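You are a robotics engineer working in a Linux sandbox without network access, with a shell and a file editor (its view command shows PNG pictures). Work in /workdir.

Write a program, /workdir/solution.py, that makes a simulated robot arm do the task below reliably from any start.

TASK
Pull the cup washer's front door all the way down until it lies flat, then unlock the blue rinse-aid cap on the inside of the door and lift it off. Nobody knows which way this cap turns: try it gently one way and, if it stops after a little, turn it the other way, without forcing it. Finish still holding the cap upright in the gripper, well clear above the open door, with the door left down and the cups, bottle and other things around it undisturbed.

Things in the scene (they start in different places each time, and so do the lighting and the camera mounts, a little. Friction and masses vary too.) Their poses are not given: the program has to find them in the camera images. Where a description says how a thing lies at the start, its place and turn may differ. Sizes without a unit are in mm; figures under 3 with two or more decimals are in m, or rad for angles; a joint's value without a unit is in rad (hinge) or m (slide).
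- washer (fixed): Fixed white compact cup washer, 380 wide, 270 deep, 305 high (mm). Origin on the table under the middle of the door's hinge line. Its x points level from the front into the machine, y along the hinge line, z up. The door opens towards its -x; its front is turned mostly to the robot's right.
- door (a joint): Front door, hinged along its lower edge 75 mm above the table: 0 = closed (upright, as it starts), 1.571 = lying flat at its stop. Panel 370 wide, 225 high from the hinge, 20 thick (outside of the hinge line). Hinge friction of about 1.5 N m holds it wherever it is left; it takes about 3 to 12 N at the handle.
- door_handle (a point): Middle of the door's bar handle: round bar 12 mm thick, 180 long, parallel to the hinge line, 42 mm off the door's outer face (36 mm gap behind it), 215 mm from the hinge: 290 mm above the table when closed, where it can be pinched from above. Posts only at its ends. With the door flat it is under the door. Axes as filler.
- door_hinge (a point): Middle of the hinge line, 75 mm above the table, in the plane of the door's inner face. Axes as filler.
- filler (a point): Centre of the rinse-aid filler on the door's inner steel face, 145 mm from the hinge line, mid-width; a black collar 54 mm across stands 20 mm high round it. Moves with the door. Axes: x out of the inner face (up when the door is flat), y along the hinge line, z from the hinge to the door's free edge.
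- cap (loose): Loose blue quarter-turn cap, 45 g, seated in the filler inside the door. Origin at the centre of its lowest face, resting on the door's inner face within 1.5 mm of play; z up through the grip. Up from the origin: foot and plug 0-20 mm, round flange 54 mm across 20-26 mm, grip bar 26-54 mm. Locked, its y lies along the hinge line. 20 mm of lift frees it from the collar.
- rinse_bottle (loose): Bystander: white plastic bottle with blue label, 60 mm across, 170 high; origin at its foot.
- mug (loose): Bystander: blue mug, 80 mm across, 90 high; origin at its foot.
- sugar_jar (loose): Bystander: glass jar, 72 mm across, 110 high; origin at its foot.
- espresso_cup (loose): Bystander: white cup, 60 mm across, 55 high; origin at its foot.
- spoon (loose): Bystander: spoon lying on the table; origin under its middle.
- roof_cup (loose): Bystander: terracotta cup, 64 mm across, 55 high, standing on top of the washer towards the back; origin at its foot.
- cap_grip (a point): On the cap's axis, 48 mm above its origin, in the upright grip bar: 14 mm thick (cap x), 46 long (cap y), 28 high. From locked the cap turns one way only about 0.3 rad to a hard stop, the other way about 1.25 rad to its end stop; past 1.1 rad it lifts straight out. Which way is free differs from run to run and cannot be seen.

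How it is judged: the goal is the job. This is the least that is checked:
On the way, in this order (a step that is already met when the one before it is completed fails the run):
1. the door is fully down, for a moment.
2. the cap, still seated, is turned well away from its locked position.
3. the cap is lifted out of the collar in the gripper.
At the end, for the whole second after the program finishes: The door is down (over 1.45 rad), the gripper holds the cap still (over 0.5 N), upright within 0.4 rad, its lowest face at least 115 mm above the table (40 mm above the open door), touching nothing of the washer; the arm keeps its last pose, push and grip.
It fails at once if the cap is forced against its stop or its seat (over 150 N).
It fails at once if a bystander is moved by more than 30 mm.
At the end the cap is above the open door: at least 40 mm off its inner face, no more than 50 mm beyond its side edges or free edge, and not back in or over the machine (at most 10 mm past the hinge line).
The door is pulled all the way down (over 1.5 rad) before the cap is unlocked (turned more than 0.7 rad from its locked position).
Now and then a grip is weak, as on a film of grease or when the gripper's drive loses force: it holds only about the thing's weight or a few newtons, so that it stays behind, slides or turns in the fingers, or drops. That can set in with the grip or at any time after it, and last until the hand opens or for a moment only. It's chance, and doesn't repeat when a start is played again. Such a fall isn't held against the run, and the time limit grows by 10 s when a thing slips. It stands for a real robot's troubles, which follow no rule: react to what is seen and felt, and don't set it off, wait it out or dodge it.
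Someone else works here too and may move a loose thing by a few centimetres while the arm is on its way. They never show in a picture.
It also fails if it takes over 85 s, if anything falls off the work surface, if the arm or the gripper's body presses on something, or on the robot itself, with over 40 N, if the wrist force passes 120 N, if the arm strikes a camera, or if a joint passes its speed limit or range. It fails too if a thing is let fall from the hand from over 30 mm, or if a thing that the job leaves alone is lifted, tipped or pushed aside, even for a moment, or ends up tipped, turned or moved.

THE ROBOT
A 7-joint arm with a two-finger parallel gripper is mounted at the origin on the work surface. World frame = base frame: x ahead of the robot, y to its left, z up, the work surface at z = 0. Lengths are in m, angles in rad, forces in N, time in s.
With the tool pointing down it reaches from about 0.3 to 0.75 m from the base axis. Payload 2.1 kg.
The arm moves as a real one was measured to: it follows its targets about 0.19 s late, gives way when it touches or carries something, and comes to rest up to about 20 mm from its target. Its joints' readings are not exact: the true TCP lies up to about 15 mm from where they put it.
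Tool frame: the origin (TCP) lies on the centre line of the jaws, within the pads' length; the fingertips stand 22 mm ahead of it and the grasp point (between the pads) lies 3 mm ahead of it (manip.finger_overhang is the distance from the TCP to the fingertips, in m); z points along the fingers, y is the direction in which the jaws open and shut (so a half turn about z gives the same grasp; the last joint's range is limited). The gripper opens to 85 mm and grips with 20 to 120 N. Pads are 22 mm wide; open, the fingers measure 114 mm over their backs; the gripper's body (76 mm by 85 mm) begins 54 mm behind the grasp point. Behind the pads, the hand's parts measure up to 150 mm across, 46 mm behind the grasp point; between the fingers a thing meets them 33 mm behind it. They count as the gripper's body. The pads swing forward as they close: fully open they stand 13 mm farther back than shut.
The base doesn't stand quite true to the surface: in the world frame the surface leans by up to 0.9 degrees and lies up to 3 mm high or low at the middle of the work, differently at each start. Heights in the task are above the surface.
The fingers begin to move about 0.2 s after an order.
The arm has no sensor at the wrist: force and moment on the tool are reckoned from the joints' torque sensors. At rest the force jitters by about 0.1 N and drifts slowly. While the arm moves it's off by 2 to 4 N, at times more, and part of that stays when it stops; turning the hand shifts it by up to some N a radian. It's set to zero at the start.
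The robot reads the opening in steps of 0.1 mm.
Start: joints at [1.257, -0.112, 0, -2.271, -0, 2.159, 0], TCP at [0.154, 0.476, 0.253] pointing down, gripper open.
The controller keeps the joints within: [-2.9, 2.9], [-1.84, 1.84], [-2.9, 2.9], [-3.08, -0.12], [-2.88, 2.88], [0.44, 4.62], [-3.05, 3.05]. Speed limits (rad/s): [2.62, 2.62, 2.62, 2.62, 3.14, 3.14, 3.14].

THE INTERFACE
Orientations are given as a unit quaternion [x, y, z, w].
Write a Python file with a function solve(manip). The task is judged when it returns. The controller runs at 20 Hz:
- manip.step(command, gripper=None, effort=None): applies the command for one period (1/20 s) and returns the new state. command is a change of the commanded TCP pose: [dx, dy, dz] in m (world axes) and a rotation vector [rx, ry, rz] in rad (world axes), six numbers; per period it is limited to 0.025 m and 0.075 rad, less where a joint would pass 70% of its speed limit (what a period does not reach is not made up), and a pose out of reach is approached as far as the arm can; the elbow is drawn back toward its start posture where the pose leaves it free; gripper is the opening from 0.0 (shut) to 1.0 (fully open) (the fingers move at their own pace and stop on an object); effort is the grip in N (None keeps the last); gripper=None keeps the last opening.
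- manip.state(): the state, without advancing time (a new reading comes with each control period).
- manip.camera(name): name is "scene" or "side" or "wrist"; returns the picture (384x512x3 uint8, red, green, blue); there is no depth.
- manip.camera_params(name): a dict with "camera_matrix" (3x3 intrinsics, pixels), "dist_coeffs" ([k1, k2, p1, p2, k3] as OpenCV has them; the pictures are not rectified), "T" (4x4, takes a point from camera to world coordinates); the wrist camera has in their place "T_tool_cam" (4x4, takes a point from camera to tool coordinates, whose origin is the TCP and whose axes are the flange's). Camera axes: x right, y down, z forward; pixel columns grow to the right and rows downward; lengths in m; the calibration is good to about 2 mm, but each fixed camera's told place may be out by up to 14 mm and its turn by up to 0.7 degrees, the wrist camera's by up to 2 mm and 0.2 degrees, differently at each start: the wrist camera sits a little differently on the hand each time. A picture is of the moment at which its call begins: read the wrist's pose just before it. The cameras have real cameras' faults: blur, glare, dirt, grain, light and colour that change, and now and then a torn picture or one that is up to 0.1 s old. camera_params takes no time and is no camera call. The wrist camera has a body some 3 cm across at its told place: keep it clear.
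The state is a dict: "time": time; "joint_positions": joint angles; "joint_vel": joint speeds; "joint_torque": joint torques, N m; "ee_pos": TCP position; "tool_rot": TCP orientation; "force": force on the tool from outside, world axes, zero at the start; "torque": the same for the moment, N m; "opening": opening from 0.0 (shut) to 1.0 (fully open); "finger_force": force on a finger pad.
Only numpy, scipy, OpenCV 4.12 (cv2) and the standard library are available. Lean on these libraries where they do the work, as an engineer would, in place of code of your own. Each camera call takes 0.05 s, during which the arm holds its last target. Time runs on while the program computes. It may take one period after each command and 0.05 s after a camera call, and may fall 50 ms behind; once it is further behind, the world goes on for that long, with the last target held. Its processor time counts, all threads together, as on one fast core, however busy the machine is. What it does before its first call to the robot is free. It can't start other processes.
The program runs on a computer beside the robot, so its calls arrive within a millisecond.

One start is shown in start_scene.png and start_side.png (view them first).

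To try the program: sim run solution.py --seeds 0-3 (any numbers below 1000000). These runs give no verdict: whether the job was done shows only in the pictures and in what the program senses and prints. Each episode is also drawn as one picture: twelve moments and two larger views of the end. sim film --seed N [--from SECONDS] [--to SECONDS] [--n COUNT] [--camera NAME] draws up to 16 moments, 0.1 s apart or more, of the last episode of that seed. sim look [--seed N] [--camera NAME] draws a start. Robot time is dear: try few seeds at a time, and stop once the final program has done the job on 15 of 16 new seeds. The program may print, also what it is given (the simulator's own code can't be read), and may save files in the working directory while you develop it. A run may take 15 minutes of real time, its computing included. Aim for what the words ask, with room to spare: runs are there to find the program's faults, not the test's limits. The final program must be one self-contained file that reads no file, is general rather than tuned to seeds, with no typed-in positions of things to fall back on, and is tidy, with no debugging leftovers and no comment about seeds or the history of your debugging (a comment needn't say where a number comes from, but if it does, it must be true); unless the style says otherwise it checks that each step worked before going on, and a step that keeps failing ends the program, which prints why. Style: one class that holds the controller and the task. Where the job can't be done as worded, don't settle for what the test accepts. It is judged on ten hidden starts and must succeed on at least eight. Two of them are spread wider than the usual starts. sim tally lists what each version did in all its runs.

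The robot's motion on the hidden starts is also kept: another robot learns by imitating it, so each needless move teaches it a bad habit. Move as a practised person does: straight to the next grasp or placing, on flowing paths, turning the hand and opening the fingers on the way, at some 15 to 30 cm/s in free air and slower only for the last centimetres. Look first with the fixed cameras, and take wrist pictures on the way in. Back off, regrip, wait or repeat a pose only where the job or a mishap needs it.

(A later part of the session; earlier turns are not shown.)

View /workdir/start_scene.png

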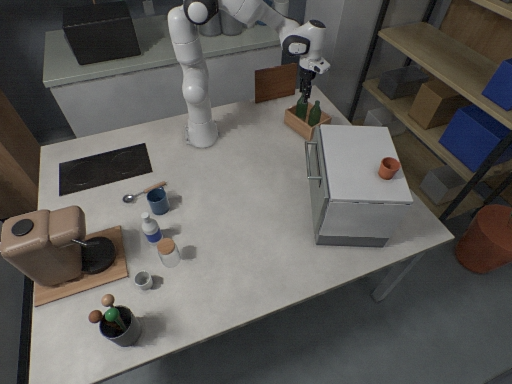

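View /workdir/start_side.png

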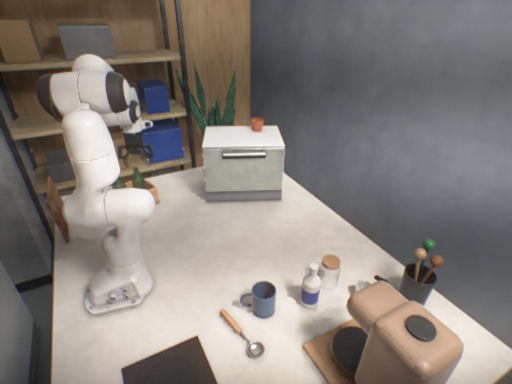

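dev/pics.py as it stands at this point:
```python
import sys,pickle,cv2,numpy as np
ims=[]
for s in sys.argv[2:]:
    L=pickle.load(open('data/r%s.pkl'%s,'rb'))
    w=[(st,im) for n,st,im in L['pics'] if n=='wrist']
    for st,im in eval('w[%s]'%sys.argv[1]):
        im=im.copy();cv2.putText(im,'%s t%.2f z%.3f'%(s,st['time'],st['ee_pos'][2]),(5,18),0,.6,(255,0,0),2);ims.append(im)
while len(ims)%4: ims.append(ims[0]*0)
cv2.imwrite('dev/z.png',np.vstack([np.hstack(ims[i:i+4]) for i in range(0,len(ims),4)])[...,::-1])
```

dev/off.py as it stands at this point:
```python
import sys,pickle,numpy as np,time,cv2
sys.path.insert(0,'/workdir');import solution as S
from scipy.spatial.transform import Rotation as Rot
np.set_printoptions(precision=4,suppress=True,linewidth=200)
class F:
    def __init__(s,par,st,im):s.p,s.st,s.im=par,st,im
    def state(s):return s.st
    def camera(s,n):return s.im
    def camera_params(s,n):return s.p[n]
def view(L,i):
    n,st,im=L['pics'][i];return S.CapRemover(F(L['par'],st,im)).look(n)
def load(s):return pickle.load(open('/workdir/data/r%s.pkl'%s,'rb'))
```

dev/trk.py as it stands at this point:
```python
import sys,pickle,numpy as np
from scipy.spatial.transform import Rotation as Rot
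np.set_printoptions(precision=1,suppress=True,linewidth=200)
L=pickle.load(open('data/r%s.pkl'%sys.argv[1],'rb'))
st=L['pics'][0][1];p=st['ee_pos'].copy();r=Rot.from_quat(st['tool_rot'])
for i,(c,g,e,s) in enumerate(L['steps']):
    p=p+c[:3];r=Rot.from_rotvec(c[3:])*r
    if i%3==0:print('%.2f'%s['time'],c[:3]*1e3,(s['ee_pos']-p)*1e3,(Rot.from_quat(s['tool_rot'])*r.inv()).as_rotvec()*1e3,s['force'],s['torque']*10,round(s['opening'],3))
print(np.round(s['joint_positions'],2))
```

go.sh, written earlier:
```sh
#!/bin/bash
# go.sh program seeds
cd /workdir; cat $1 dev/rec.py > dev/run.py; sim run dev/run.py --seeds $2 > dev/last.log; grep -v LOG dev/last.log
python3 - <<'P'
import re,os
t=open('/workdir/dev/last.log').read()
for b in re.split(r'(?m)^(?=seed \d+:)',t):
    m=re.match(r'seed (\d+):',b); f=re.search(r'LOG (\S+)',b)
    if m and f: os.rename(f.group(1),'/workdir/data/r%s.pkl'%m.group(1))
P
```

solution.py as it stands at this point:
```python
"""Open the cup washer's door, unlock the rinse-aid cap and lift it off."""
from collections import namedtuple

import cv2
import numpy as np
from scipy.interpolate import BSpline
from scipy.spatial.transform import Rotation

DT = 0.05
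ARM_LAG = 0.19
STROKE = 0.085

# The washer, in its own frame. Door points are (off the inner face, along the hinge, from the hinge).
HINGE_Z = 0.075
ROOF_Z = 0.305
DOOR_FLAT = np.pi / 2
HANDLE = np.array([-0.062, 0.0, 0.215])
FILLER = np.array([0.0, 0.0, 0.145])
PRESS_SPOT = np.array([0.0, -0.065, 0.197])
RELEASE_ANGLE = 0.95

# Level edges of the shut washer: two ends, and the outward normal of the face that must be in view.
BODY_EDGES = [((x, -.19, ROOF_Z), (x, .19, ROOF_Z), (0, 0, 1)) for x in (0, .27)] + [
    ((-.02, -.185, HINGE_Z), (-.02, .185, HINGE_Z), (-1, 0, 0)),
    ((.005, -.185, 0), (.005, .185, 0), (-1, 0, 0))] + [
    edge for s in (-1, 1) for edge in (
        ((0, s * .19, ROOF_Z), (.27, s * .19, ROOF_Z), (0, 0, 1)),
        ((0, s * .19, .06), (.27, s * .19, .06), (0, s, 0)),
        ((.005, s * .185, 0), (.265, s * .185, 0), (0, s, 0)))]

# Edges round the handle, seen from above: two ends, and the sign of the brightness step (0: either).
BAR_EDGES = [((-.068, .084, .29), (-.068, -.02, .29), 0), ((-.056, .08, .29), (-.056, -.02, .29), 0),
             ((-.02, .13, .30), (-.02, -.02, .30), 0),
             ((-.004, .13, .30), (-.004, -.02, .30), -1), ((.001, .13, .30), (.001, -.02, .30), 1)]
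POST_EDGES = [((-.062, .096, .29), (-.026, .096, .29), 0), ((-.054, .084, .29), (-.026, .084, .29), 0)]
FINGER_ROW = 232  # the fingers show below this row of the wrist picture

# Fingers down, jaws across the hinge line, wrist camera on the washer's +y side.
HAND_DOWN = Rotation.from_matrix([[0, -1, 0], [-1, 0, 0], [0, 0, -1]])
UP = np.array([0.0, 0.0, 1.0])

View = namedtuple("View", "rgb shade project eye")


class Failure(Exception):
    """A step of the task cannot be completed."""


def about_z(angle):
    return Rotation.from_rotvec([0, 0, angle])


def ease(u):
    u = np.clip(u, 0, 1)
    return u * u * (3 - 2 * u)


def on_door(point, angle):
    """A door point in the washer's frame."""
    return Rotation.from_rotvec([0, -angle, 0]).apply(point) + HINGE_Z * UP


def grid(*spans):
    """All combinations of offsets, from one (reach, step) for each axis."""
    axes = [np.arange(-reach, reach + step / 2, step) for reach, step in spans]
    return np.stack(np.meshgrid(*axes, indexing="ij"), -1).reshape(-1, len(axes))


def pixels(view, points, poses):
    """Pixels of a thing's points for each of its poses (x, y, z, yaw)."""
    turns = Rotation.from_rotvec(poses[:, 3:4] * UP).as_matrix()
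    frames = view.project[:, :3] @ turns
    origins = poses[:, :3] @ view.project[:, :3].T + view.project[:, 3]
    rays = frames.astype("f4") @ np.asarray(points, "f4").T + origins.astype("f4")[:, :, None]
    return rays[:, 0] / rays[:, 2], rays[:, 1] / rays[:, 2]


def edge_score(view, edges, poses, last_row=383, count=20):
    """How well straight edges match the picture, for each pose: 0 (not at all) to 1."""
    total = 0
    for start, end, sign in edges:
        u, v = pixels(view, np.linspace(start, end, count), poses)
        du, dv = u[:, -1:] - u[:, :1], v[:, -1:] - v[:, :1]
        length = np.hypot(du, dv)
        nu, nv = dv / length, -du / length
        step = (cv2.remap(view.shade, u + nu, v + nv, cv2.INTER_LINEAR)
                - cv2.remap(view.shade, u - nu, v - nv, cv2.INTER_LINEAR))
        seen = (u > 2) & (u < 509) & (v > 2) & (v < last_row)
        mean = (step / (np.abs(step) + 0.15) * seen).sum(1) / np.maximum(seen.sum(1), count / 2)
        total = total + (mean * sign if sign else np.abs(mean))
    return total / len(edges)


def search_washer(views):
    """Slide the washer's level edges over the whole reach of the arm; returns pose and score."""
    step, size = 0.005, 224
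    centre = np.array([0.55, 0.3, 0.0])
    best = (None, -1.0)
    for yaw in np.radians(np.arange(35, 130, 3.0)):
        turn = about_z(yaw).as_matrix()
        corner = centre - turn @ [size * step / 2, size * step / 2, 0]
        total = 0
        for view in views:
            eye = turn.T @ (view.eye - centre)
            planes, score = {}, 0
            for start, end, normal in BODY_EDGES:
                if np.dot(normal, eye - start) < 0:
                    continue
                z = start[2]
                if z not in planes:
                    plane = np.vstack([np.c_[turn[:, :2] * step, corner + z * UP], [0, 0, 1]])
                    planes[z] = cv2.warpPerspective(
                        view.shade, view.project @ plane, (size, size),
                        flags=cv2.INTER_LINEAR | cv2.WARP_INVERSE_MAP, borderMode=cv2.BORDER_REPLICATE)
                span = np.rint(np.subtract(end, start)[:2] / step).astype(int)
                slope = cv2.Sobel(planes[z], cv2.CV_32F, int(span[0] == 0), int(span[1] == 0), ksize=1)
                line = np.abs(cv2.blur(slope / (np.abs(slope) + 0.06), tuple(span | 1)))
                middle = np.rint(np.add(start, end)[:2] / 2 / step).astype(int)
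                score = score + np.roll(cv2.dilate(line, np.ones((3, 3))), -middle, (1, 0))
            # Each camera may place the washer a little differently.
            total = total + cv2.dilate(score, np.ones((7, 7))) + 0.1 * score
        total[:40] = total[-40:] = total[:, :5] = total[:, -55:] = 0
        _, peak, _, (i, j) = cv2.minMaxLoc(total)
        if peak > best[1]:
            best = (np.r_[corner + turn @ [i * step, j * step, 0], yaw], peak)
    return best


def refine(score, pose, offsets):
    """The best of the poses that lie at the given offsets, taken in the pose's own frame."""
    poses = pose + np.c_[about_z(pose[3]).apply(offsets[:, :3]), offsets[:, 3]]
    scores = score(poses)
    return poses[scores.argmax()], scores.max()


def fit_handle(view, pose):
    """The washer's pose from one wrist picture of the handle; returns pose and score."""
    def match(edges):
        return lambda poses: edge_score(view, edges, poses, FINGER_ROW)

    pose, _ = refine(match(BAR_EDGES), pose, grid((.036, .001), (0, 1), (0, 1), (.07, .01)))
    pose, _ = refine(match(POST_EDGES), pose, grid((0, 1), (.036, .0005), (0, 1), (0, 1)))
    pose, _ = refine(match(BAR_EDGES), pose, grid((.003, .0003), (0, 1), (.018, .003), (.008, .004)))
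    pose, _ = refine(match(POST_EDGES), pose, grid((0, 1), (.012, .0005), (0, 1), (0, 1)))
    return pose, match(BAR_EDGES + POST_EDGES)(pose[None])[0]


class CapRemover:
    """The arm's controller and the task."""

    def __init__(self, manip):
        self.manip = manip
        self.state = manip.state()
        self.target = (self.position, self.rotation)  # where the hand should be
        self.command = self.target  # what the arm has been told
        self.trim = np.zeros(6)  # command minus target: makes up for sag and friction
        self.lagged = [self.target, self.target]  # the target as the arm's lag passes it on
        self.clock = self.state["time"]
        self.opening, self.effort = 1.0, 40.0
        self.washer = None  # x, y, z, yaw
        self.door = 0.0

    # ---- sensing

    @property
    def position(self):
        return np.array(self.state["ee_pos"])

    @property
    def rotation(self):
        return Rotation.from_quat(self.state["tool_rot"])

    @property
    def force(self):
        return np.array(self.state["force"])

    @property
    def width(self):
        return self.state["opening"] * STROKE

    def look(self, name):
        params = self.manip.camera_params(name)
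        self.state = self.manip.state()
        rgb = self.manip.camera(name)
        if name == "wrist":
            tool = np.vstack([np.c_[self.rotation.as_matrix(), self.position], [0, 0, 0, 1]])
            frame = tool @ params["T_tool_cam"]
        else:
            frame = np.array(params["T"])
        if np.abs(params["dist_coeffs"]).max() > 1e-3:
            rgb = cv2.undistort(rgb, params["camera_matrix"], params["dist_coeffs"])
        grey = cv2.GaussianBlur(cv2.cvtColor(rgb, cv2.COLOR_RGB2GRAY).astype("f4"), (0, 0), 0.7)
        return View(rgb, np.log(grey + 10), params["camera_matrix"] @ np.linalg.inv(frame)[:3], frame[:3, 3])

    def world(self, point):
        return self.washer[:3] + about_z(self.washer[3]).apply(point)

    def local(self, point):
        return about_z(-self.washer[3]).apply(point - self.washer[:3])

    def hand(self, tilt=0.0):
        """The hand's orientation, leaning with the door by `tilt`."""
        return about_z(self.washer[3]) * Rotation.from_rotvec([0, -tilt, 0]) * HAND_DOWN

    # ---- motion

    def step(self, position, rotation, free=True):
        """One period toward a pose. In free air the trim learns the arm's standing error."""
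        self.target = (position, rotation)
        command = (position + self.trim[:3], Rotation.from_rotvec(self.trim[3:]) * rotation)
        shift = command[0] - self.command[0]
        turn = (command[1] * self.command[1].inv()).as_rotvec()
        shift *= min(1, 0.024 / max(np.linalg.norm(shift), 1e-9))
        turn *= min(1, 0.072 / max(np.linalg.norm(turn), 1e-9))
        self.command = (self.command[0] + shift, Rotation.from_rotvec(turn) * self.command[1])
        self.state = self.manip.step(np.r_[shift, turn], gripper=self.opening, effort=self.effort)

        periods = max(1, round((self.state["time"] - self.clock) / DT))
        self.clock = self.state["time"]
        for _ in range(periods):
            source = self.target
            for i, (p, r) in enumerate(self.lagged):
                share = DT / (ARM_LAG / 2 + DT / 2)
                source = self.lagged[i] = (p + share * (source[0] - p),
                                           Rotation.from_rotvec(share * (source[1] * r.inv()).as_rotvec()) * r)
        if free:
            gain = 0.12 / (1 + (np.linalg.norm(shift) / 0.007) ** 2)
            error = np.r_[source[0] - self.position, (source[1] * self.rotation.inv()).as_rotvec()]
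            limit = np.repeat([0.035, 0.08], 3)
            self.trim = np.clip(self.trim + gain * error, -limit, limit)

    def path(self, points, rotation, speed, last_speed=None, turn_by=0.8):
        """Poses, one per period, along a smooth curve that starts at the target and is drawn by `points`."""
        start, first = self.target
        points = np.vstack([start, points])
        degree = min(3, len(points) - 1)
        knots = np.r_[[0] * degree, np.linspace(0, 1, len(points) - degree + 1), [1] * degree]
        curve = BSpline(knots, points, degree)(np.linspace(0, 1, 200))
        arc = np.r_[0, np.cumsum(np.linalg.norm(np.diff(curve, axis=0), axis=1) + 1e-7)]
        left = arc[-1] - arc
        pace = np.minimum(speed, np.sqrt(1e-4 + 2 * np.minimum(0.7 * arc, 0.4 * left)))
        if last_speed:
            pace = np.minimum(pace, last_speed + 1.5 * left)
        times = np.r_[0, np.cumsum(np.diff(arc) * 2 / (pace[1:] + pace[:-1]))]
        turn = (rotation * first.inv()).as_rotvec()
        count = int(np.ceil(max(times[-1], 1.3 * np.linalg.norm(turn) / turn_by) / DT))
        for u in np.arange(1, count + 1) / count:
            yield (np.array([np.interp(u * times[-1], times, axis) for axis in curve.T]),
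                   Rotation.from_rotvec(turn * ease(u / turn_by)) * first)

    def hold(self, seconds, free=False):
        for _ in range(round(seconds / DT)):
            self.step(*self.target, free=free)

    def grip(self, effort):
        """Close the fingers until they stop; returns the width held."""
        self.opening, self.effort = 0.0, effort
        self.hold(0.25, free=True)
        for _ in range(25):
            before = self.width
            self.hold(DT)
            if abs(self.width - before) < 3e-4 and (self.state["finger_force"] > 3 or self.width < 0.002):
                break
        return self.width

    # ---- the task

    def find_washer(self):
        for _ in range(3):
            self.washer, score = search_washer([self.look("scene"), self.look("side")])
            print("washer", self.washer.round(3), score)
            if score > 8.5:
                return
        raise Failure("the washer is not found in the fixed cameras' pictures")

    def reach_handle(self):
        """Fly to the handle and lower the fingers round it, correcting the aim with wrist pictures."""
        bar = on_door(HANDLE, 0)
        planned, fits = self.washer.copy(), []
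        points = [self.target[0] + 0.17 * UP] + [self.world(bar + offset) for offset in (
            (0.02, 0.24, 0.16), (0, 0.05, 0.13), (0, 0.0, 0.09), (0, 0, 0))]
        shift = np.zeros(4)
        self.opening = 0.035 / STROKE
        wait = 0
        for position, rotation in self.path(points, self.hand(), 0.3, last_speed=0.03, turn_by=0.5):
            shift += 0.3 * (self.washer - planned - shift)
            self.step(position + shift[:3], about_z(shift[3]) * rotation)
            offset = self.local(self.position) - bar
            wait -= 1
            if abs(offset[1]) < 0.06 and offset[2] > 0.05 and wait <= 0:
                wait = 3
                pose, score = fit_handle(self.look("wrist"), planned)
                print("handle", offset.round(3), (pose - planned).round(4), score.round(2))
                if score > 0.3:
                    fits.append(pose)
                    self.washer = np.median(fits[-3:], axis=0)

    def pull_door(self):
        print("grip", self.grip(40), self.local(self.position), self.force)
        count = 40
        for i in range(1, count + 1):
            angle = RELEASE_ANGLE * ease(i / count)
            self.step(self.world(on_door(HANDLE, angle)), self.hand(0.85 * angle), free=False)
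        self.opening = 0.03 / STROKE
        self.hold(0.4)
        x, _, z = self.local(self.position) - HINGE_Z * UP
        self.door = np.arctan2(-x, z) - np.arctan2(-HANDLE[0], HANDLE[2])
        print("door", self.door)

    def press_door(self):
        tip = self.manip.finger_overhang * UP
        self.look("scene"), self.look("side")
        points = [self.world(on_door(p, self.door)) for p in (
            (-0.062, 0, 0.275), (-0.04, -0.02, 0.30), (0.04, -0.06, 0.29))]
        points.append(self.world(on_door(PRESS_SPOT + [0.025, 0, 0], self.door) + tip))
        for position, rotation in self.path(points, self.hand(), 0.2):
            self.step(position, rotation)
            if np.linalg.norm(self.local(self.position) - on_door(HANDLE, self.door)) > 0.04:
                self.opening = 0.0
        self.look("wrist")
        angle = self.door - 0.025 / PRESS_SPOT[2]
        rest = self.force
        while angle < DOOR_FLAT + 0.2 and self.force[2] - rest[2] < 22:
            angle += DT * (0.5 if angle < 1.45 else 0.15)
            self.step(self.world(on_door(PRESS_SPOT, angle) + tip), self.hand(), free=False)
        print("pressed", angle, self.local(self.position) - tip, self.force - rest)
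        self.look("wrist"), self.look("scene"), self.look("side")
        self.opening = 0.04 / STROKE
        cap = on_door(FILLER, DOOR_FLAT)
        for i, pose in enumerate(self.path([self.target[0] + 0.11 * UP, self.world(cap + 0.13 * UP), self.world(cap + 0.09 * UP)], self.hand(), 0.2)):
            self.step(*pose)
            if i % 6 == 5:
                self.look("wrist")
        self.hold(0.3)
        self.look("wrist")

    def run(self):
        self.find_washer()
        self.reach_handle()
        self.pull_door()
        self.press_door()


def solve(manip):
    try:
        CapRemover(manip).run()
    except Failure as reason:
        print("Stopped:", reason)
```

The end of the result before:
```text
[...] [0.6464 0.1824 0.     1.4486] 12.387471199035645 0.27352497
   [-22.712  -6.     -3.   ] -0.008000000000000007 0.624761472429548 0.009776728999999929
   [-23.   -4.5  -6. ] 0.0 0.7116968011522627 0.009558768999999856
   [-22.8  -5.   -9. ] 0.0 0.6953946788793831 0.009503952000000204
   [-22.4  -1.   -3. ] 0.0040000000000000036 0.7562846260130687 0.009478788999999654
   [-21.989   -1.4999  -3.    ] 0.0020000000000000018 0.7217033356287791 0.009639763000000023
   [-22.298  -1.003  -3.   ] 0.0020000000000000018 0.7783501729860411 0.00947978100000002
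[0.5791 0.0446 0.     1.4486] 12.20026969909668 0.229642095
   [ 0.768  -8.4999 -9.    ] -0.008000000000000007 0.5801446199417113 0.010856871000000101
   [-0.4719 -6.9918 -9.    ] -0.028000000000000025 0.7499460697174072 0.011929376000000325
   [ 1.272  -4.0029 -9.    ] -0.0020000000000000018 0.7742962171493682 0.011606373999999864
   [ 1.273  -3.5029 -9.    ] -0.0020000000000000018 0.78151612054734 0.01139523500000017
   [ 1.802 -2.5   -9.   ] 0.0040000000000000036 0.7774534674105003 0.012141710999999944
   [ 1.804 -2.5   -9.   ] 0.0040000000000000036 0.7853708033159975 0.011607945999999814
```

```bash
cd /workdir; sed -i 's/(0, 1), (.036, .0005), (0, 1), (0, 1)/(0, 1), (.048, .0005), (0, 1), (0, 1)/' solution.py; dev/go.sh solution.py 2-3
```

```text
seed 2: ran (15.22 s, 0.17 s of it while the program computed)
  peaks (forces smoothed over 0.04 s; joint_speed as a share of its limit): {'wrist_N': 28.16, 'joint_speed': 0.35}
  printed:
    washer [0.646 0.182 0.    1.449] 12.387471199035645
    handle [-0.008  0.06   0.121] [ 0.0036 -0.0238 -0.006   0.004 ] 0.67
    handle [0.015 0.03  0.1  ] [ 0.0006 -0.0234 -0.006   0.004 ] 0.64
    handle [0.005 0.008 0.073] [-0.0017 -0.0218 -0.003   0.012 ] 0.63
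    handle [-0.002 -0.004  0.057] [-0.0012 -0.0224 -0.006  -0.002 ] 0.6
    grip 0.010854918032786886 [-0.05950411  0.00052736  0.28867528] [ 2.8570242   0.06792771 -1.9542678 ]
    door 0.9320163625005281
    pressed 1.7176128092010365 [-0.19375162 -0.06978862  0.08693253] [-7.92727346  1.3497763  22.61863545]
seed 3: ran (15.12 s, 0.17 s of it while the program computed)
  peaks (forces smoothed over 0.04 s; joint_speed as a share of its limit): {'wrist_N': 25.58, 'joint_speed': 0.35}
  printed:
    washer [0.579 0.045 0.    1.449] 12.20026969909668
    handle [-0.006  0.051  0.113] [ 0.0035 -0.0002 -0.009  -0.018 ] 0.66
    handle [-0.006  0.021  0.094] [ 0.0046  0.0007 -0.012   0.004 ] 0.71
    handle [-0.006  0.006  0.069] [ 0.0022  0.0014 -0.009   0.    ] 0.74
    handle [-0.006 -0.003  0.051] [ 0.0012  0.0013 -0.006  -0.002 ] 0.65
    grip 0.010722540983606558 [-0.05947557 -0.00205062  0.28806031] [-1.44862393 -1.60880345 -1.08888953]
    door 0.9392250992322947
    pressed 1.6873215459328028 [-0.19174374 -0.06646501  0.0884322 ] [-6.91727246  3.32944335 22.62956799]
seed 2 drawn, picture: /workdir/pics/film_28_2.png
seed 3 drawn, picture: /workdir/pics/film_28_3.png
2 run
```

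View /workdir/pics/film_28_3.png

```bash
cd /workdir; python3 dev/pics.py 4: 2 3; cat > dev/trk.py <<'E'
import sys;sys.path.insert(0,'/workdir/dev');from off import *
np.set_printoptions(precision=1,suppress=True,linewidth=220,formatter={'float':lambda x:'%6.1f'%x})
L=load(sys.argv[1]);t0,t1,k=float(sys.argv[2]),float(sys.argv[3]),int(sys.argv[4])
w,_=S.search_washer([view(L,0),view(L,1)]);W=S.about_z(-w[3])
st=L['pics'][0][1];p=st['ee_pos'].copy();r=Rot.from_quat(st['tool_rot'])
print('t pos | pos-cmd | yaw | rot-cmd mrad | F | T*10 | width ff')
for i,(c,g,e,s) in enumerate(L['steps']):
    p=p+c[:3];r=Rot.from_rotvec(c[3:])*r;R=Rot.from_quat(s['tool_rot'])
    if i%k==0 and t0<=s['time']<=t1:print('%.2f'%s['time'],W.apply(s['ee_pos']-w[:3])*1e3,W.apply(s['ee_pos']-p)*1e3,'%.3f'%(W*R*S.HAND_DOWN.inv()).as_rotvec()[2],W.apply((R*r.inv()).as_rotvec())*1e3,W.apply(s['force']),W.apply(s['torque'])*10,'%.1f %.1f'%(s['opening']*85,s['finger_force']))
print(s['joint_positions'])
E
python3 dev/trk.py 3 2.5 14 2
```

View /workdir/dev/z.png

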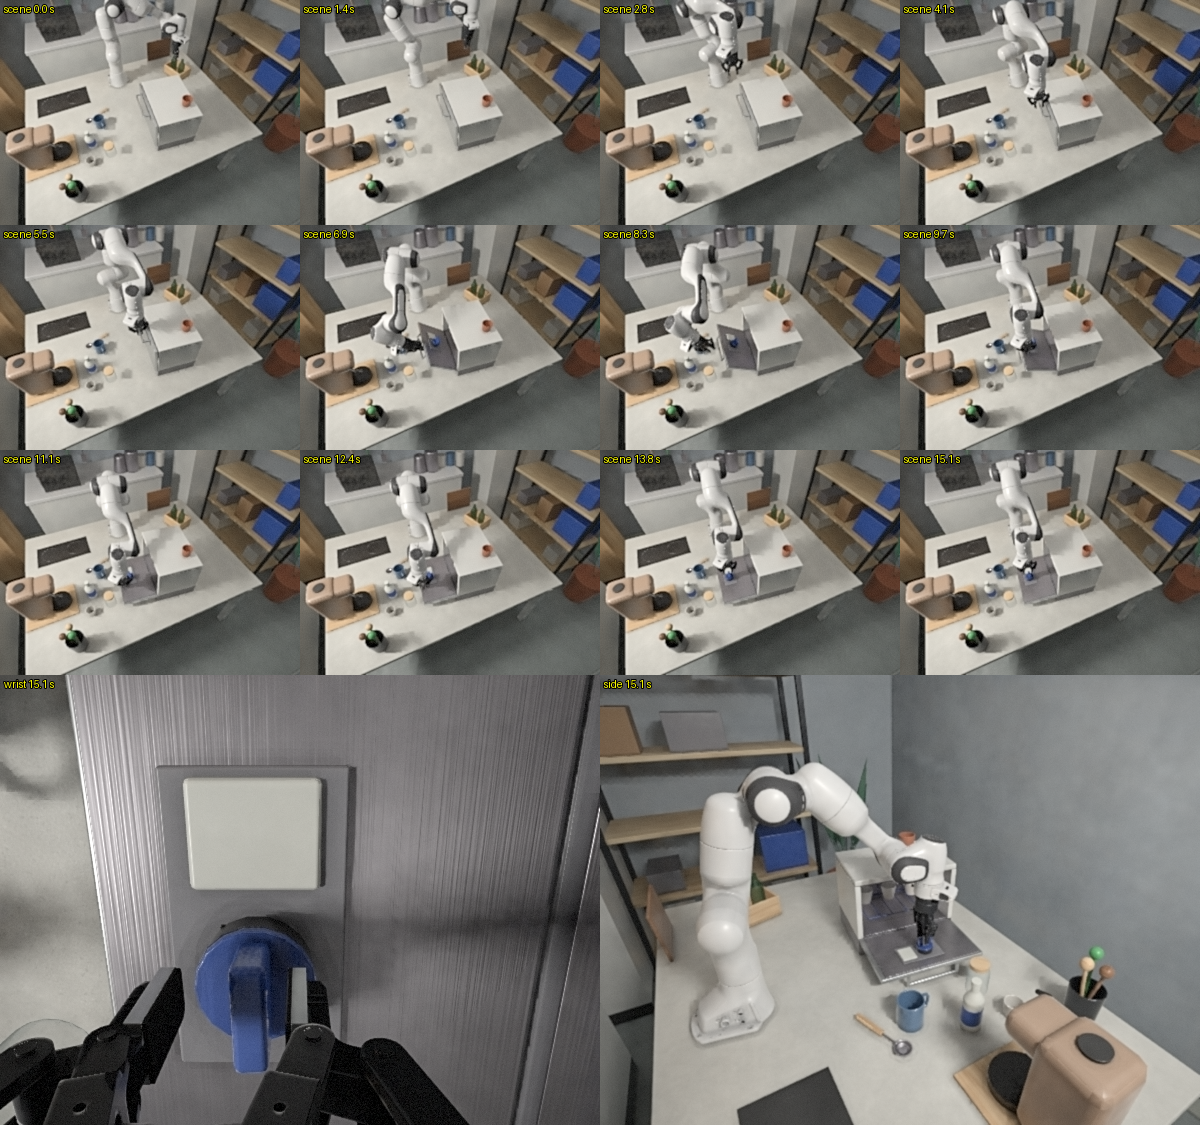

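```text
t pos | pos-cmd | yaw | rot-cmd mrad | F | T*10 | width ff
2.52 [ -11.2  214.8  437.8] [  31.8   56.6   -0.3] -0.036 [   5.2  -11.9   -9.1] [  -2.3    0.7   -1.0] [   0.5    1.4   -0.8] 34.9 0.0
2.62 [ -28.6  193.2  437.0] [  26.5   62.8    2.5] -0.040 [   1.3  -19.7  -14.7] [  -1.6    1.7   -1.2] [   1.6    0.9   -0.6] 34.9 0.0
2.73 [ -44.3  168.7  435.1] [  18.7   67.4    6.0] -0.040 [  -4.4  -20.7  -16.5] [  -2.8    0.1   -2.0] [   0.8    1.7   -0.9] 34.9 0.0
2.83 [ -57.6  142.0  431.7] [   9.1   69.8   10.2] -0.038 [ -10.5  -13.7  -16.4] [  -2.6    0.1   -1.0] [   0.4    2.0   -0.9] 34.9 0.0
2.92 [ -65.0  114.7  426.6] [   3.0   67.8   14.1] -0.036 [ -12.5  -11.6  -16.6] [  -2.9    0.2   -2.0] [   0.9    1.6   -0.9] 34.9 0.0
3.02 [ -67.9   87.7  419.3] [   0.6   61.4   18.0] -0.035 [ -11.3   -9.9  -17.2] [  -2.3   -1.0   -2.0] [   0.1    1.1   -0.6] 34.9 0.0
3.12 [ -68.0   62.6  409.4] [   0.4   51.3   22.0] -0.033 [  -8.2   -5.6  -17.3] [  -2.9   -0.5   -0.6] [  -0.4    1.7   -1.1] 34.9 0.0
3.27 [ -66.9   31.8  389.1] [   1.0   31.3   19.1] -0.028 [  -0.9    4.1  -10.5] [  -1.2    0.2   -1.8] [   0.1    0.3   -0.6] 34.9 0.0
3.38 [ -67.2   18.5  374.8] [   0.4   24.6   21.7] -0.028 [   6.4   12.6   -5.9] [  -1.9   -0.3   -2.0] [   0.2    0.7   -0.7] 34.9 0.0
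3.52 [ -67.3    5.6  354.1] [  -0.5   15.7   15.6] -0.032 [  11.5   19.2  -14.5] [  -2.4   -0.9   -1.8] [  -0.6    0.9   -0.7] 34.9 0.0
3.67 [ -67.0   -2.6  339.3] [  -1.2    9.4   12.0] -0.030 [  13.4   23.4  -19.0] [  -2.7    1.5   -3.0] [   1.4    0.9   -1.2] 34.9 0.0
3.77 [ -66.6   -6.3  331.8] [  -1.9    6.0   13.9] -0.028 [  15.0   27.5  -22.8] [  -1.6    0.4   -1.7] [   0.2    0.5   -0.7] 34.9 0.0
3.92 [ -65.4   -9.1  321.3] [  -1.8    2.0   11.7] -0.020 [  14.9   28.8  -20.5] [  -0.9   -0.2   -1.6] [   0.0    0.0   -0.4] 34.9 0.0
4.03 [ -64.7   -9.3  315.1] [  -2.0    0.4   12.8] -0.016 [  15.4   30.2  -20.0] [  -0.7   -0.4   -1.5] [  -0.2   -0.3   -0.2] 34.9 0.0
4.12 [ -63.7   -8.7  308.5] [  -1.8   -0.4   12.6] -0.012 [  15.2   30.2  -18.7] [  -2.1    0.5   -0.5] [   0.1    0.9   -0.8] 34.9 0.0
4.22 [ -62.9   -7.8  301.6] [  -1.6   -0.7   11.2] -0.008 [  15.3   29.8  -17.3] [  -1.6    0.4   -0.6] [   0.0    0.8   -0.7] 34.9 0.0
4.33 [ -62.2   -6.6  294.9] [  -1.4   -0.6    9.1] -0.006 [  15.8   29.2  -15.9] [  -1.9    1.0   -1.6] [   0.8    0.6   -0.8] 34.9 0.0
4.42 [ -61.7   -5.4  289.0] [  -1.2   -0.5    6.6] -0.003 [  16.3   28.6  -14.7] [  -2.2    1.4   -0.6] [   0.6    1.3   -1.0] 34.9 0.0
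4.53 [ -61.3   -4.5  284.1] [  -1.1   -0.2    3.7] -0.002 [  16.7   27.9  -13.7] [  -2.7    0.9    0.2] [   0.1    1.4   -1.0] 34.9 0.0
4.62 [ -61.0   -3.7  280.6] [  -0.9   -0.0    0.7] -0.001 [  17.1   27.4  -12.8] [  -1.4    0.7   -0.3] [   0.2    0.7   -0.6] 34.9 0.0
4.72 [ -61.1   -4.2  280.0] [  -1.1   -0.9   -0.5] 0.000 [  15.0   26.3  -12.3] [  -1.9    1.6    1.6] [   1.8    0.4   -0.5] 34.9 0.0
4.83 [ -61.1   -4.4  279.8] [  -1.3   -1.6   -1.3] 0.000 [  14.5   25.5  -12.0] [  -1.1    1.4   -0.1] [   0.6    0.6   -0.6] 29.1 0.0
4.92 [ -59.7   -4.1  279.0] [   0.1   -1.6   -2.3] 0.001 [  14.9   22.2  -11.7] [   3.9    0.7   -0.5] [   0.4  -15.6   -1.2] 14.3 3.9
5.03 [ -58.0   -4.1  279.1] [   1.8   -1.6   -2.2] 0.001 [  14.3   18.9  -10.8] [  -1.8    1.2   -1.1] [   1.4    0.5   -0.8] 10.7 42.6
5.12 [ -58.0   -4.1  279.1] [   3.2   -1.6   -1.8] 0.001 [  14.3   23.9  -11.0] [  -1.2    1.0   -0.6] [   1.5   -0.4   -0.7] 10.7 42.6
5.22 [ -58.0   -4.1  279.1] [   7.4   -1.6   -0.5] 0.002 [  14.3   39.5  -10.7] [  -0.3    1.3   -0.5] [   2.0   -2.1   -0.7] 10.7 42.6
5.33 [ -58.0   -4.1  279.0] [  14.0   -1.6    1.7] 0.002 [  14.6   56.9  -10.1] [   1.5    1.2    0.5] [   2.4   -5.7   -0.8] 10.7 42.7
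5.42 [ -58.0   -4.0  278.9] [  22.6   -1.5    4.8] 0.004 [  14.9   68.6   -9.1] [   3.8    1.2    1.1] [   2.6  -10.3   -1.1] 10.7 42.6
5.53 [ -60.6   -3.9  277.9] [  30.2   -1.5    8.2] 0.005 [  15.1   80.0   -7.6] [   4.7   -0.3    0.7] [   1.8   -9.7   -0.8] 10.7 42.3
5.62 [ -67.8   -3.8  275.4] [  34.4   -1.3   11.2] 0.006 [  14.7   90.5   -7.1] [   4.9   -2.5   -1.3] [  -3.3  -10.0   -1.4] 10.7 42.1
5.72 [ -77.8   -3.6  271.3] [  36.6   -1.2   14.0] 0.006 [  11.5   97.6   -7.6] [   4.8   -4.6   -0.6] [  -7.6   -9.9   -2.0] 10.7 42.2
5.83 [ -89.1   -3.5  265.8] [  37.7   -1.1   16.8] 0.006 [   9.3  103.2   -8.0] [   5.3   -4.3   -1.3] [  -6.8   -9.3   -2.0] 10.7 42.3
5.92 [-101.7   -3.5  258.9] [  37.6   -1.1   19.3] 0.006 [   5.6  108.8   -8.9] [   4.8    0.0   -1.4] [   0.2   -8.6   -0.5] 10.7 42.5
6.03 [-114.7   -3.4  250.5] [  36.5   -1.0   21.3] 0.005 [   0.7  113.5  -11.0] [   6.0   -1.4   -0.7] [  -2.7   -9.6   -0.6] 10.7 42.7
6.12 [-127.4   -3.2  240.8] [  35.0   -0.8   23.0] 0.003 [  -3.9  116.1  -14.0] [   5.2   -4.1    0.3] [  -8.0   -9.0   -2.9] 10.7 41.6
6.22 [-139.4   -3.2  230.3] [  33.1   -0.7   24.2] 0.001 [  -9.0  117.0  -18.0] [   4.0   -5.6   -0.0] [ -11.1   -8.4   -5.2] 10.7 41.7
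6.33 [-150.2   -3.0  219.2] [  31.2   -0.6   25.1] 0.001 [ -10.3  115.4  -20.0] [   5.1   -6.7    0.2] [ -11.7   -8.8   -5.6] 10.7 41.7
6.42 [-159.9   -2.9  207.9] [  29.2   -0.5   25.6] 0.001 [  -9.5  111.7  -20.1] [   3.7   -6.4    1.0] [ -11.2   -8.0   -6.5] 10.7 41.7
6.53 [-168.2   -2.8  196.5] [  27.1   -0.3   25.2] 0.001 [  -7.8  105.2  -19.5] [   4.9   -5.7    1.0] [ -10.3   -8.1   -6.4] 10.7 41.7
6.62 [-175.4   -2.7  185.3] [  24.9   -0.2   24.0] 0.002 [  -5.9   96.0  -18.5] [   5.6   -6.2    1.7] [ -10.3   -8.6   -6.5] 10.7 41.8
6.72 [-181.3   -2.6  174.6] [  22.7   -0.1   21.7] 0.003 [  -4.0   84.0  -17.4] [   4.5   -5.8    1.0] [  -9.1   -7.5   -7.0] 10.7 41.8
6.83 [-186.2   -2.5  164.9] [  20.4   -0.1   18.4] 0.003 [  -2.3   69.4  -16.0] [   3.1   -4.4    0.3] [  -7.3   -6.3   -7.0] 10.7 41.9
6.92 [-189.9   -2.5  156.4] [  18.3   -0.1   14.1] 0.004 [  -0.5   52.1  -14.4] [   3.9   -4.0    0.3] [  -6.5   -6.7   -6.4] 10.7 41.9
7.03 [-192.5   -2.5  149.8] [  16.1   -0.1    8.9] 0.005 [   1.3   32.0  -12.5] [   2.5   -3.9    1.2] [  -6.3   -6.3   -6.6] 10.7 41.9
7.12 [-194.1   -2.6  145.4] [  14.6   -0.1    4.5] 0.006 [   3.0   15.3  -10.7] [   1.2   -3.1    0.9] [  -4.0   -4.9   -4.6] 10.7 41.9
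7.22 [-194.7   -2.6  143.7] [  14.0   -0.2    2.8] 0.006 [   3.4    4.3  -11.0] [   2.3   -3.0    1.3] [  -2.7   -5.0   -2.5] 10.7 45.6
7.33 [-197.6   -1.2  142.2] [  11.0    1.2    1.3] 0.002 [   5.8    2.3  -13.8] [  -3.1   -0.5   -2.7] [   0.6   14.8   -1.4] 24.0 0.0
7.42 [-202.9    0.7  140.8] [   5.8    3.1   -0.1] -0.004 [   8.1    1.5  -19.2] [  -2.3    0.5   -2.3] [   1.4   12.1   -0.8] 30.0 0.0
7.62 [-204.6    1.6  141.1] [   8.1    4.5   -2.5] -0.004 [   5.9  -22.6  -20.5] [  -2.3   -0.1   -2.7] [   1.2   11.9   -1.0] 30.0 0.0
7.72 [-205.4    1.9  141.0] [  16.9    5.7   -9.8] 0.002 [   4.1  -65.2  -15.2] [  -0.5   -0.2   -2.2] [   0.6    8.4   -1.1] 30.0 1.0
7.83 [-207.0    1.6  141.8] [  29.3    6.9  -21.3] 0.016 [   3.0 -118.2   -0.2] [   3.8    0.6   -2.6] [   1.8    2.2    0.5] 30.0 2.0
7.92 [-211.2    0.6  145.0] [  38.9    9.2  -33.4] 0.027 [   8.7 -165.8   14.8] [   5.4    0.3   -3.1] [   1.8   -0.2    0.3] 30.0 2.4
8.03 [-221.4   -1.9  153.9] [  37.5   13.4  -42.5] 0.032 [  14.4 -201.6   23.1] [   5.7    0.7   -1.3] [   1.6   -2.9    0.4] 30.0 2.6
8.12 [-235.5   -6.8  168.7] [  22.5   18.6  -45.8] 0.031 [  16.3 -220.5   25.3] [  -1.9    1.2   -3.1] [   1.5    9.8   -0.2] 30.0 0.0
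8.22 [-252.3  -15.6  188.3] [  -1.6   20.0  -42.6] 0.025 [   9.3 -215.7   19.7] [  -3.2    0.1   -3.0] [   1.0    9.8   -0.7] 30.0 0.0
8.32 [-257.8  -25.0  210.0] [ -19.2   20.3  -34.6] 0.020 [   5.9 -208.2   15.7] [  -4.6    0.6   -1.8] [   1.0    9.0   -1.0] 30.0 0.0
8.43 [-250.7  -35.1  229.2] [ -28.6   19.1  -24.1] 0.018 [   6.3 -192.2   15.6] [  -3.9    0.2   -1.2] [   1.0    7.1   -1.1] 24.1 0.0
8.53 [-234.2  -45.0  243.7] [ -31.5   16.2  -11.4] 0.019 [   8.3 -167.1   17.5] [  -2.1   -0.1   -1.6] [   0.9    4.4   -0.7] 9.3 0.0
8.62 [-212.6  -53.6  251.9] [ -29.2   12.4    0.9] 0.019 [   9.8 -133.9   19.4] [  -1.1    0.0   -0.7] [   0.5    2.6   -0.6] 0.0 0.0
8.72 [-190.0  -60.5  253.4] [ -21.9    8.1    9.3] 0.019 [  10.8  -92.6   20.5] [  -0.4   -0.4   -1.0] [   0.0    1.0   -0.5] 0.0 0.0
8.82 [-169.6  -64.5  250.7] [ -12.5    5.3   13.7] 0.017 [  10.9  -48.5   20.9] [  -0.4   -0.5   -1.6] [  -0.0    0.3   -0.8] 0.0 0.0
8.93 [-154.0  -66.2  244.9] [  -3.4    3.9   14.1] 0.015 [  11.0  -24.7   20.6] [  -0.5    0.0   -1.7] [   0.4   -0.2   -0.7] 0.0 0.0
9.03 [-145.4  -66.8  237.4] [   3.0    3.4   10.9] 0.011 [  12.2  -15.1   19.0] [  -0.4   -0.6   -1.7] [  -0.2   -0.2   -0.5] 0.0 0.0
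9.18 [-142.9  -66.8  227.4] [   8.0    3.2    7.8] 0.004 [  14.5  -11.4   14.3] [  -1.9    0.3   -1.7] [   0.3    1.0   -0.7] 0.0 0.0
9.28 [-143.3  -67.0  223.3] [  14.0    3.0   11.1] 0.002 [  14.2  -11.5   12.6] [  -2.0    0.9   -1.1] [   0.5    0.8   -0.9] 0.0 0.0
9.38 [-145.9  -67.1  218.5] [  17.4    2.9   14.1] -0.002 [  12.4  -11.1    8.6] [  -1.2    1.0   -1.9] [   1.1    0.3   -0.8] 0.0 0.0
9.47 [-150.2  -67.3  213.2] [  18.8    2.8   16.9] -0.008 [  10.6  -10.8    2.2] [   1.4    0.8    1.5] [   1.3   -9.0   -0.8] -0.0 2.3
9.57 [-153.8  -67.4  207.4] [  20.3    2.7   19.4] -0.014 [   9.0  -10.6   -3.5] [   1.1   -0.1    0.9] [   0.6   -6.9   -0.7] -0.0 1.5
9.68 [-158.1  -67.5  200.3] [  20.8    2.5   20.9] -0.019 [   7.7  -10.2   -8.7] [   1.4   -0.1    0.7] [   0.3   -7.2   -0.4] -0.0 1.5
9.78 [-162.6  -67.7  191.9] [  20.7    2.4   21.4] -0.021 [   7.1   -9.7  -10.7] [   1.4   -0.2    1.0] [  -0.2   -7.8   -0.6] -0.0 1.5
9.88 [-166.9  -67.9  182.8] [  20.3    2.2   21.3] -0.022 [   6.9   -9.4  -11.3] [   1.5   -0.2    0.8] [  -0.8   -8.3   -0.5] -0.0 1.5
9.97 [-170.9  -68.1  173.3] [  19.8    2.0   21.0] -0.022 [   6.9   -9.1  -11.2] [   1.9    0.1    1.1] [  -0.9   -9.0   -0.5] -0.0 1.4
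10.07 [-174.2  -68.3  163.9] [  19.5    1.8   21.0] -0.021 [   6.8   -8.9  -10.8] [   2.9   -0.4   -0.1] [  -0.7  -10.0   -0.2] -0.0 1.4
10.18 [-177.1  -68.5  154.5] [  19.1    1.6   21.2] -0.021 [   6.6   -8.8  -10.4] [   1.3   -1.0    1.2] [  -1.6   -8.1   -0.8] -0.0 1.3
10.28 [-180.3  -68.5  145.4] [  17.9    1.5   21.6] -0.021 [   6.4   -8.3  -10.5] [   0.2   -0.8    0.2] [  -0.8   -7.0   -1.0] -0.0 1.3
10.38 [-183.5  -68.5  136.3] [  16.3    1.6   22.2] -0.021 [   6.2   -7.9  -10.8] [   0.5    0.1   -0.3] [  -0.1   -7.0   -0.8] -0.0 1.3
10.47 [-186.2  -68.5  127.0] [  14.3    1.6   19.4] -0.022 [   5.9   -7.6  -11.2] [   0.1    1.0    0.7] [  -0.1   -6.3   -1.0] -0.0 1.3
10.57 [-188.0  -68.4  118.0] [  12.8    1.6   13.3] -0.022 [   5.9   -7.5  -11.4] [   1.3    0.4    0.5] [  -0.7   -6.2   -0.5] -0.0 1.1
10.68 [-189.3  -68.5  111.3] [  11.8    1.6    9.5] -0.022 [   6.8   -7.4  -11.7] [   0.2   -0.4   -0.5] [  -0.5   -5.3   -0.6] -0.0 1.1
10.78 [-189.9  -68.5  107.1] [  11.4    1.6    8.2] -0.022 [   7.5   -7.5  -11.9] [   0.1   -0.6   -0.0] [  -0.6   -5.0   -0.7] -0.0 1.0
10.88 [-190.1  -68.5  104.5] [  11.2    1.5    8.7] -0.022 [   7.7   -7.5  -11.9] [   0.0   -0.5    0.9] [  -0.4   -5.1   -0.7] -0.0 1.0
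10.97 [-190.2  -68.6  102.5] [  11.3    1.5    9.6] -0.022 [   7.6   -7.5  -11.9] [   0.6   -0.2    0.8] [  -0.1   -5.6   -0.4] -0.0 1.0
11.07 [-190.3  -68.7  102.0] [  11.3    1.4   12.0] -0.022 [   7.1   -7.4  -11.9] [   1.3    1.8    5.2] [   5.6   -8.6   -0.5] 0.0 3.2
11.18 [-190.3  -68.6  101.9] [  11.2    1.4   14.9] -0.022 [   7.1   -7.4  -11.9] [   1.2    1.7    5.4] [   5.2   -7.8   -0.5] 0.0 3.1
11.28 [-190.3  -68.6  101.8] [  11.2    1.4   17.8] -0.022 [   7.0   -7.4  -11.8] [   1.4    2.3    8.5] [   7.1   -8.4   -0.5] 0.0 5.0
11.38 [-190.3  -68.6  101.8] [  11.2    1.4   20.7] -0.022 [   6.8   -7.4  -11.8] [   1.7    3.2    9.9] [   9.2   -9.0   -0.6] 0.0 5.7
11.47 [-190.3  -68.6  101.7] [  11.0    1.5   23.6] -0.022 [   6.7   -7.4  -11.8] [   1.9    4.0   12.0] [  11.3   -9.4   -0.6] 0.0 6.8
11.57 [-190.3  -68.6  101.7] [  10.9    1.5   26.5] -0.022 [   6.6   -7.4  -11.8] [   1.9    4.9   13.9] [  13.5   -9.7   -0.5] 0.0 7.8
11.68 [-190.2  -68.6  101.6] [  10.7    1.5   29.4] -0.022 [   6.4   -7.4  -11.8] [   1.9    5.6   16.0] [  15.5  -10.0   -0.5] 0.0 8.8
11.78 [-190.2  -68.5  101.6] [  10.4    1.5   32.3] -0.022 [   6.3   -7.4  -11.8] [   2.2    6.2   18.0] [  17.5  -10.4   -0.6] 0.0 9.8
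11.88 [-190.3  -68.5  101.5] [  10.1    1.5   35.1] -0.022 [   6.3   -7.4  -11.8] [   2.1    7.0   20.0] [  19.6  -10.6   -0.6] 0.0 10.8
12.12 [-190.2  -68.5  101.4] [  10.0    1.5   35.1] -0.022 [   6.1   -7.4  -11.7] [   2.3    8.1   22.3] [  22.0  -11.1   -0.4] 0.0 12.1
12.22 [-190.3  -68.5  101.5] [  10.7    1.0   35.2] -0.022 [   5.0   -4.0  -17.0] [   2.4    7.6   21.8] [  21.3  -11.0   -0.6] 0.0 11.7
12.32 [-191.2  -68.9  101.6] [  10.0   -0.6   27.5] -0.021 [   2.4    0.0  -20.6] [  -4.2    5.4   17.9] [  16.4    9.3   -0.5] 5.7 9.8
12.47 [-202.1  -68.5  101.5] [  -3.0   -3.4   11.1] -0.020 [  -3.1    5.8  -22.4] [  -7.4    1.2    5.5] [   1.7   14.9   -0.9] 28.1 3.7
12.57 [-207.9  -68.1  100.5] [ -13.6   -8.2   -8.3] -0.021 [  -7.3    8.5  -25.4] [   0.2   -1.2    3.7] [  -3.0   -7.7   -0.2] 39.8 3.1
12.68 [-205.2  -68.0  101.0] [ -18.0  -15.9  -26.2] -0.017 [  -8.6    8.2  -23.0] [  -2.7   -0.4   -3.0] [   0.7    1.4   -0.7] 40.0 0.0
12.82 [-193.1  -64.0  109.2] [ -14.9  -22.8  -35.0] -0.001 [  -7.1    4.4   -7.9] [  -1.2    0.4   -2.2] [   0.8    0.1   -0.5] 40.0 0.0
12.93 [-184.9  -59.7  121.7] [ -17.5  -32.4  -35.9] 0.010 [  -8.1    3.7    3.4] [  -2.6   -0.9   -3.4] [   0.3    1.1   -1.0] 40.0 0.0
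13.03 [-176.8  -52.2  136.3] [ -20.3  -39.3  -27.1] 0.016 [  -8.8    3.3    9.9] [  -1.5   -0.8   -1.7] [   0.1    0.6   -0.5] 40.0 0.0
13.18 [-161.9  -34.9  154.5] [ -13.6  -33.2   -6.5] 0.018 [ -10.4    2.4   13.5] [  -2.4   -3.1   -1.1] [  -7.7    4.1   -1.3] 40.0 1.1
13.28 [-153.5  -22.9  160.2] [  -8.8  -27.1    5.2] 0.018 [  -9.4    2.8   16.1] [  -2.6    0.2   -0.8] [   0.5    0.9   -1.1] 40.0 0.0
13.38 [-147.4  -10.0  158.7] [  -3.7  -16.9    7.3] 0.017 [   2.1    3.1   18.6] [  -0.7   -1.7   -2.3] [  -0.1   -0.2   -0.4] 40.0 0.0
13.53 [-144.0    2.4  150.6] [  -0.5   -5.0   -1.0] 0.013 [  16.3    3.8   18.8] [  -0.5   -0.4   -1.6] [  -0.1   -0.1   -0.2] 40.0 0.0
13.62 [-143.8    5.7  146.5] [  -0.3   -1.7   -5.0] 0.011 [  19.4    3.5   16.5] [  -0.8   -1.0   -2.5] [  -0.3    0.0   -0.2] 40.0 0.0
13.72 [-143.7    6.6  145.3] [  -0.2   -0.8   -6.3] 0.010 [  19.6    3.5   15.4] [  -0.9   -0.9   -1.9] [  -0.5    0.3   -0.3] 40.0 0.0
[  -0.2    0.2    0.0   -2.1   -0.0    2.3   -0.0]
```

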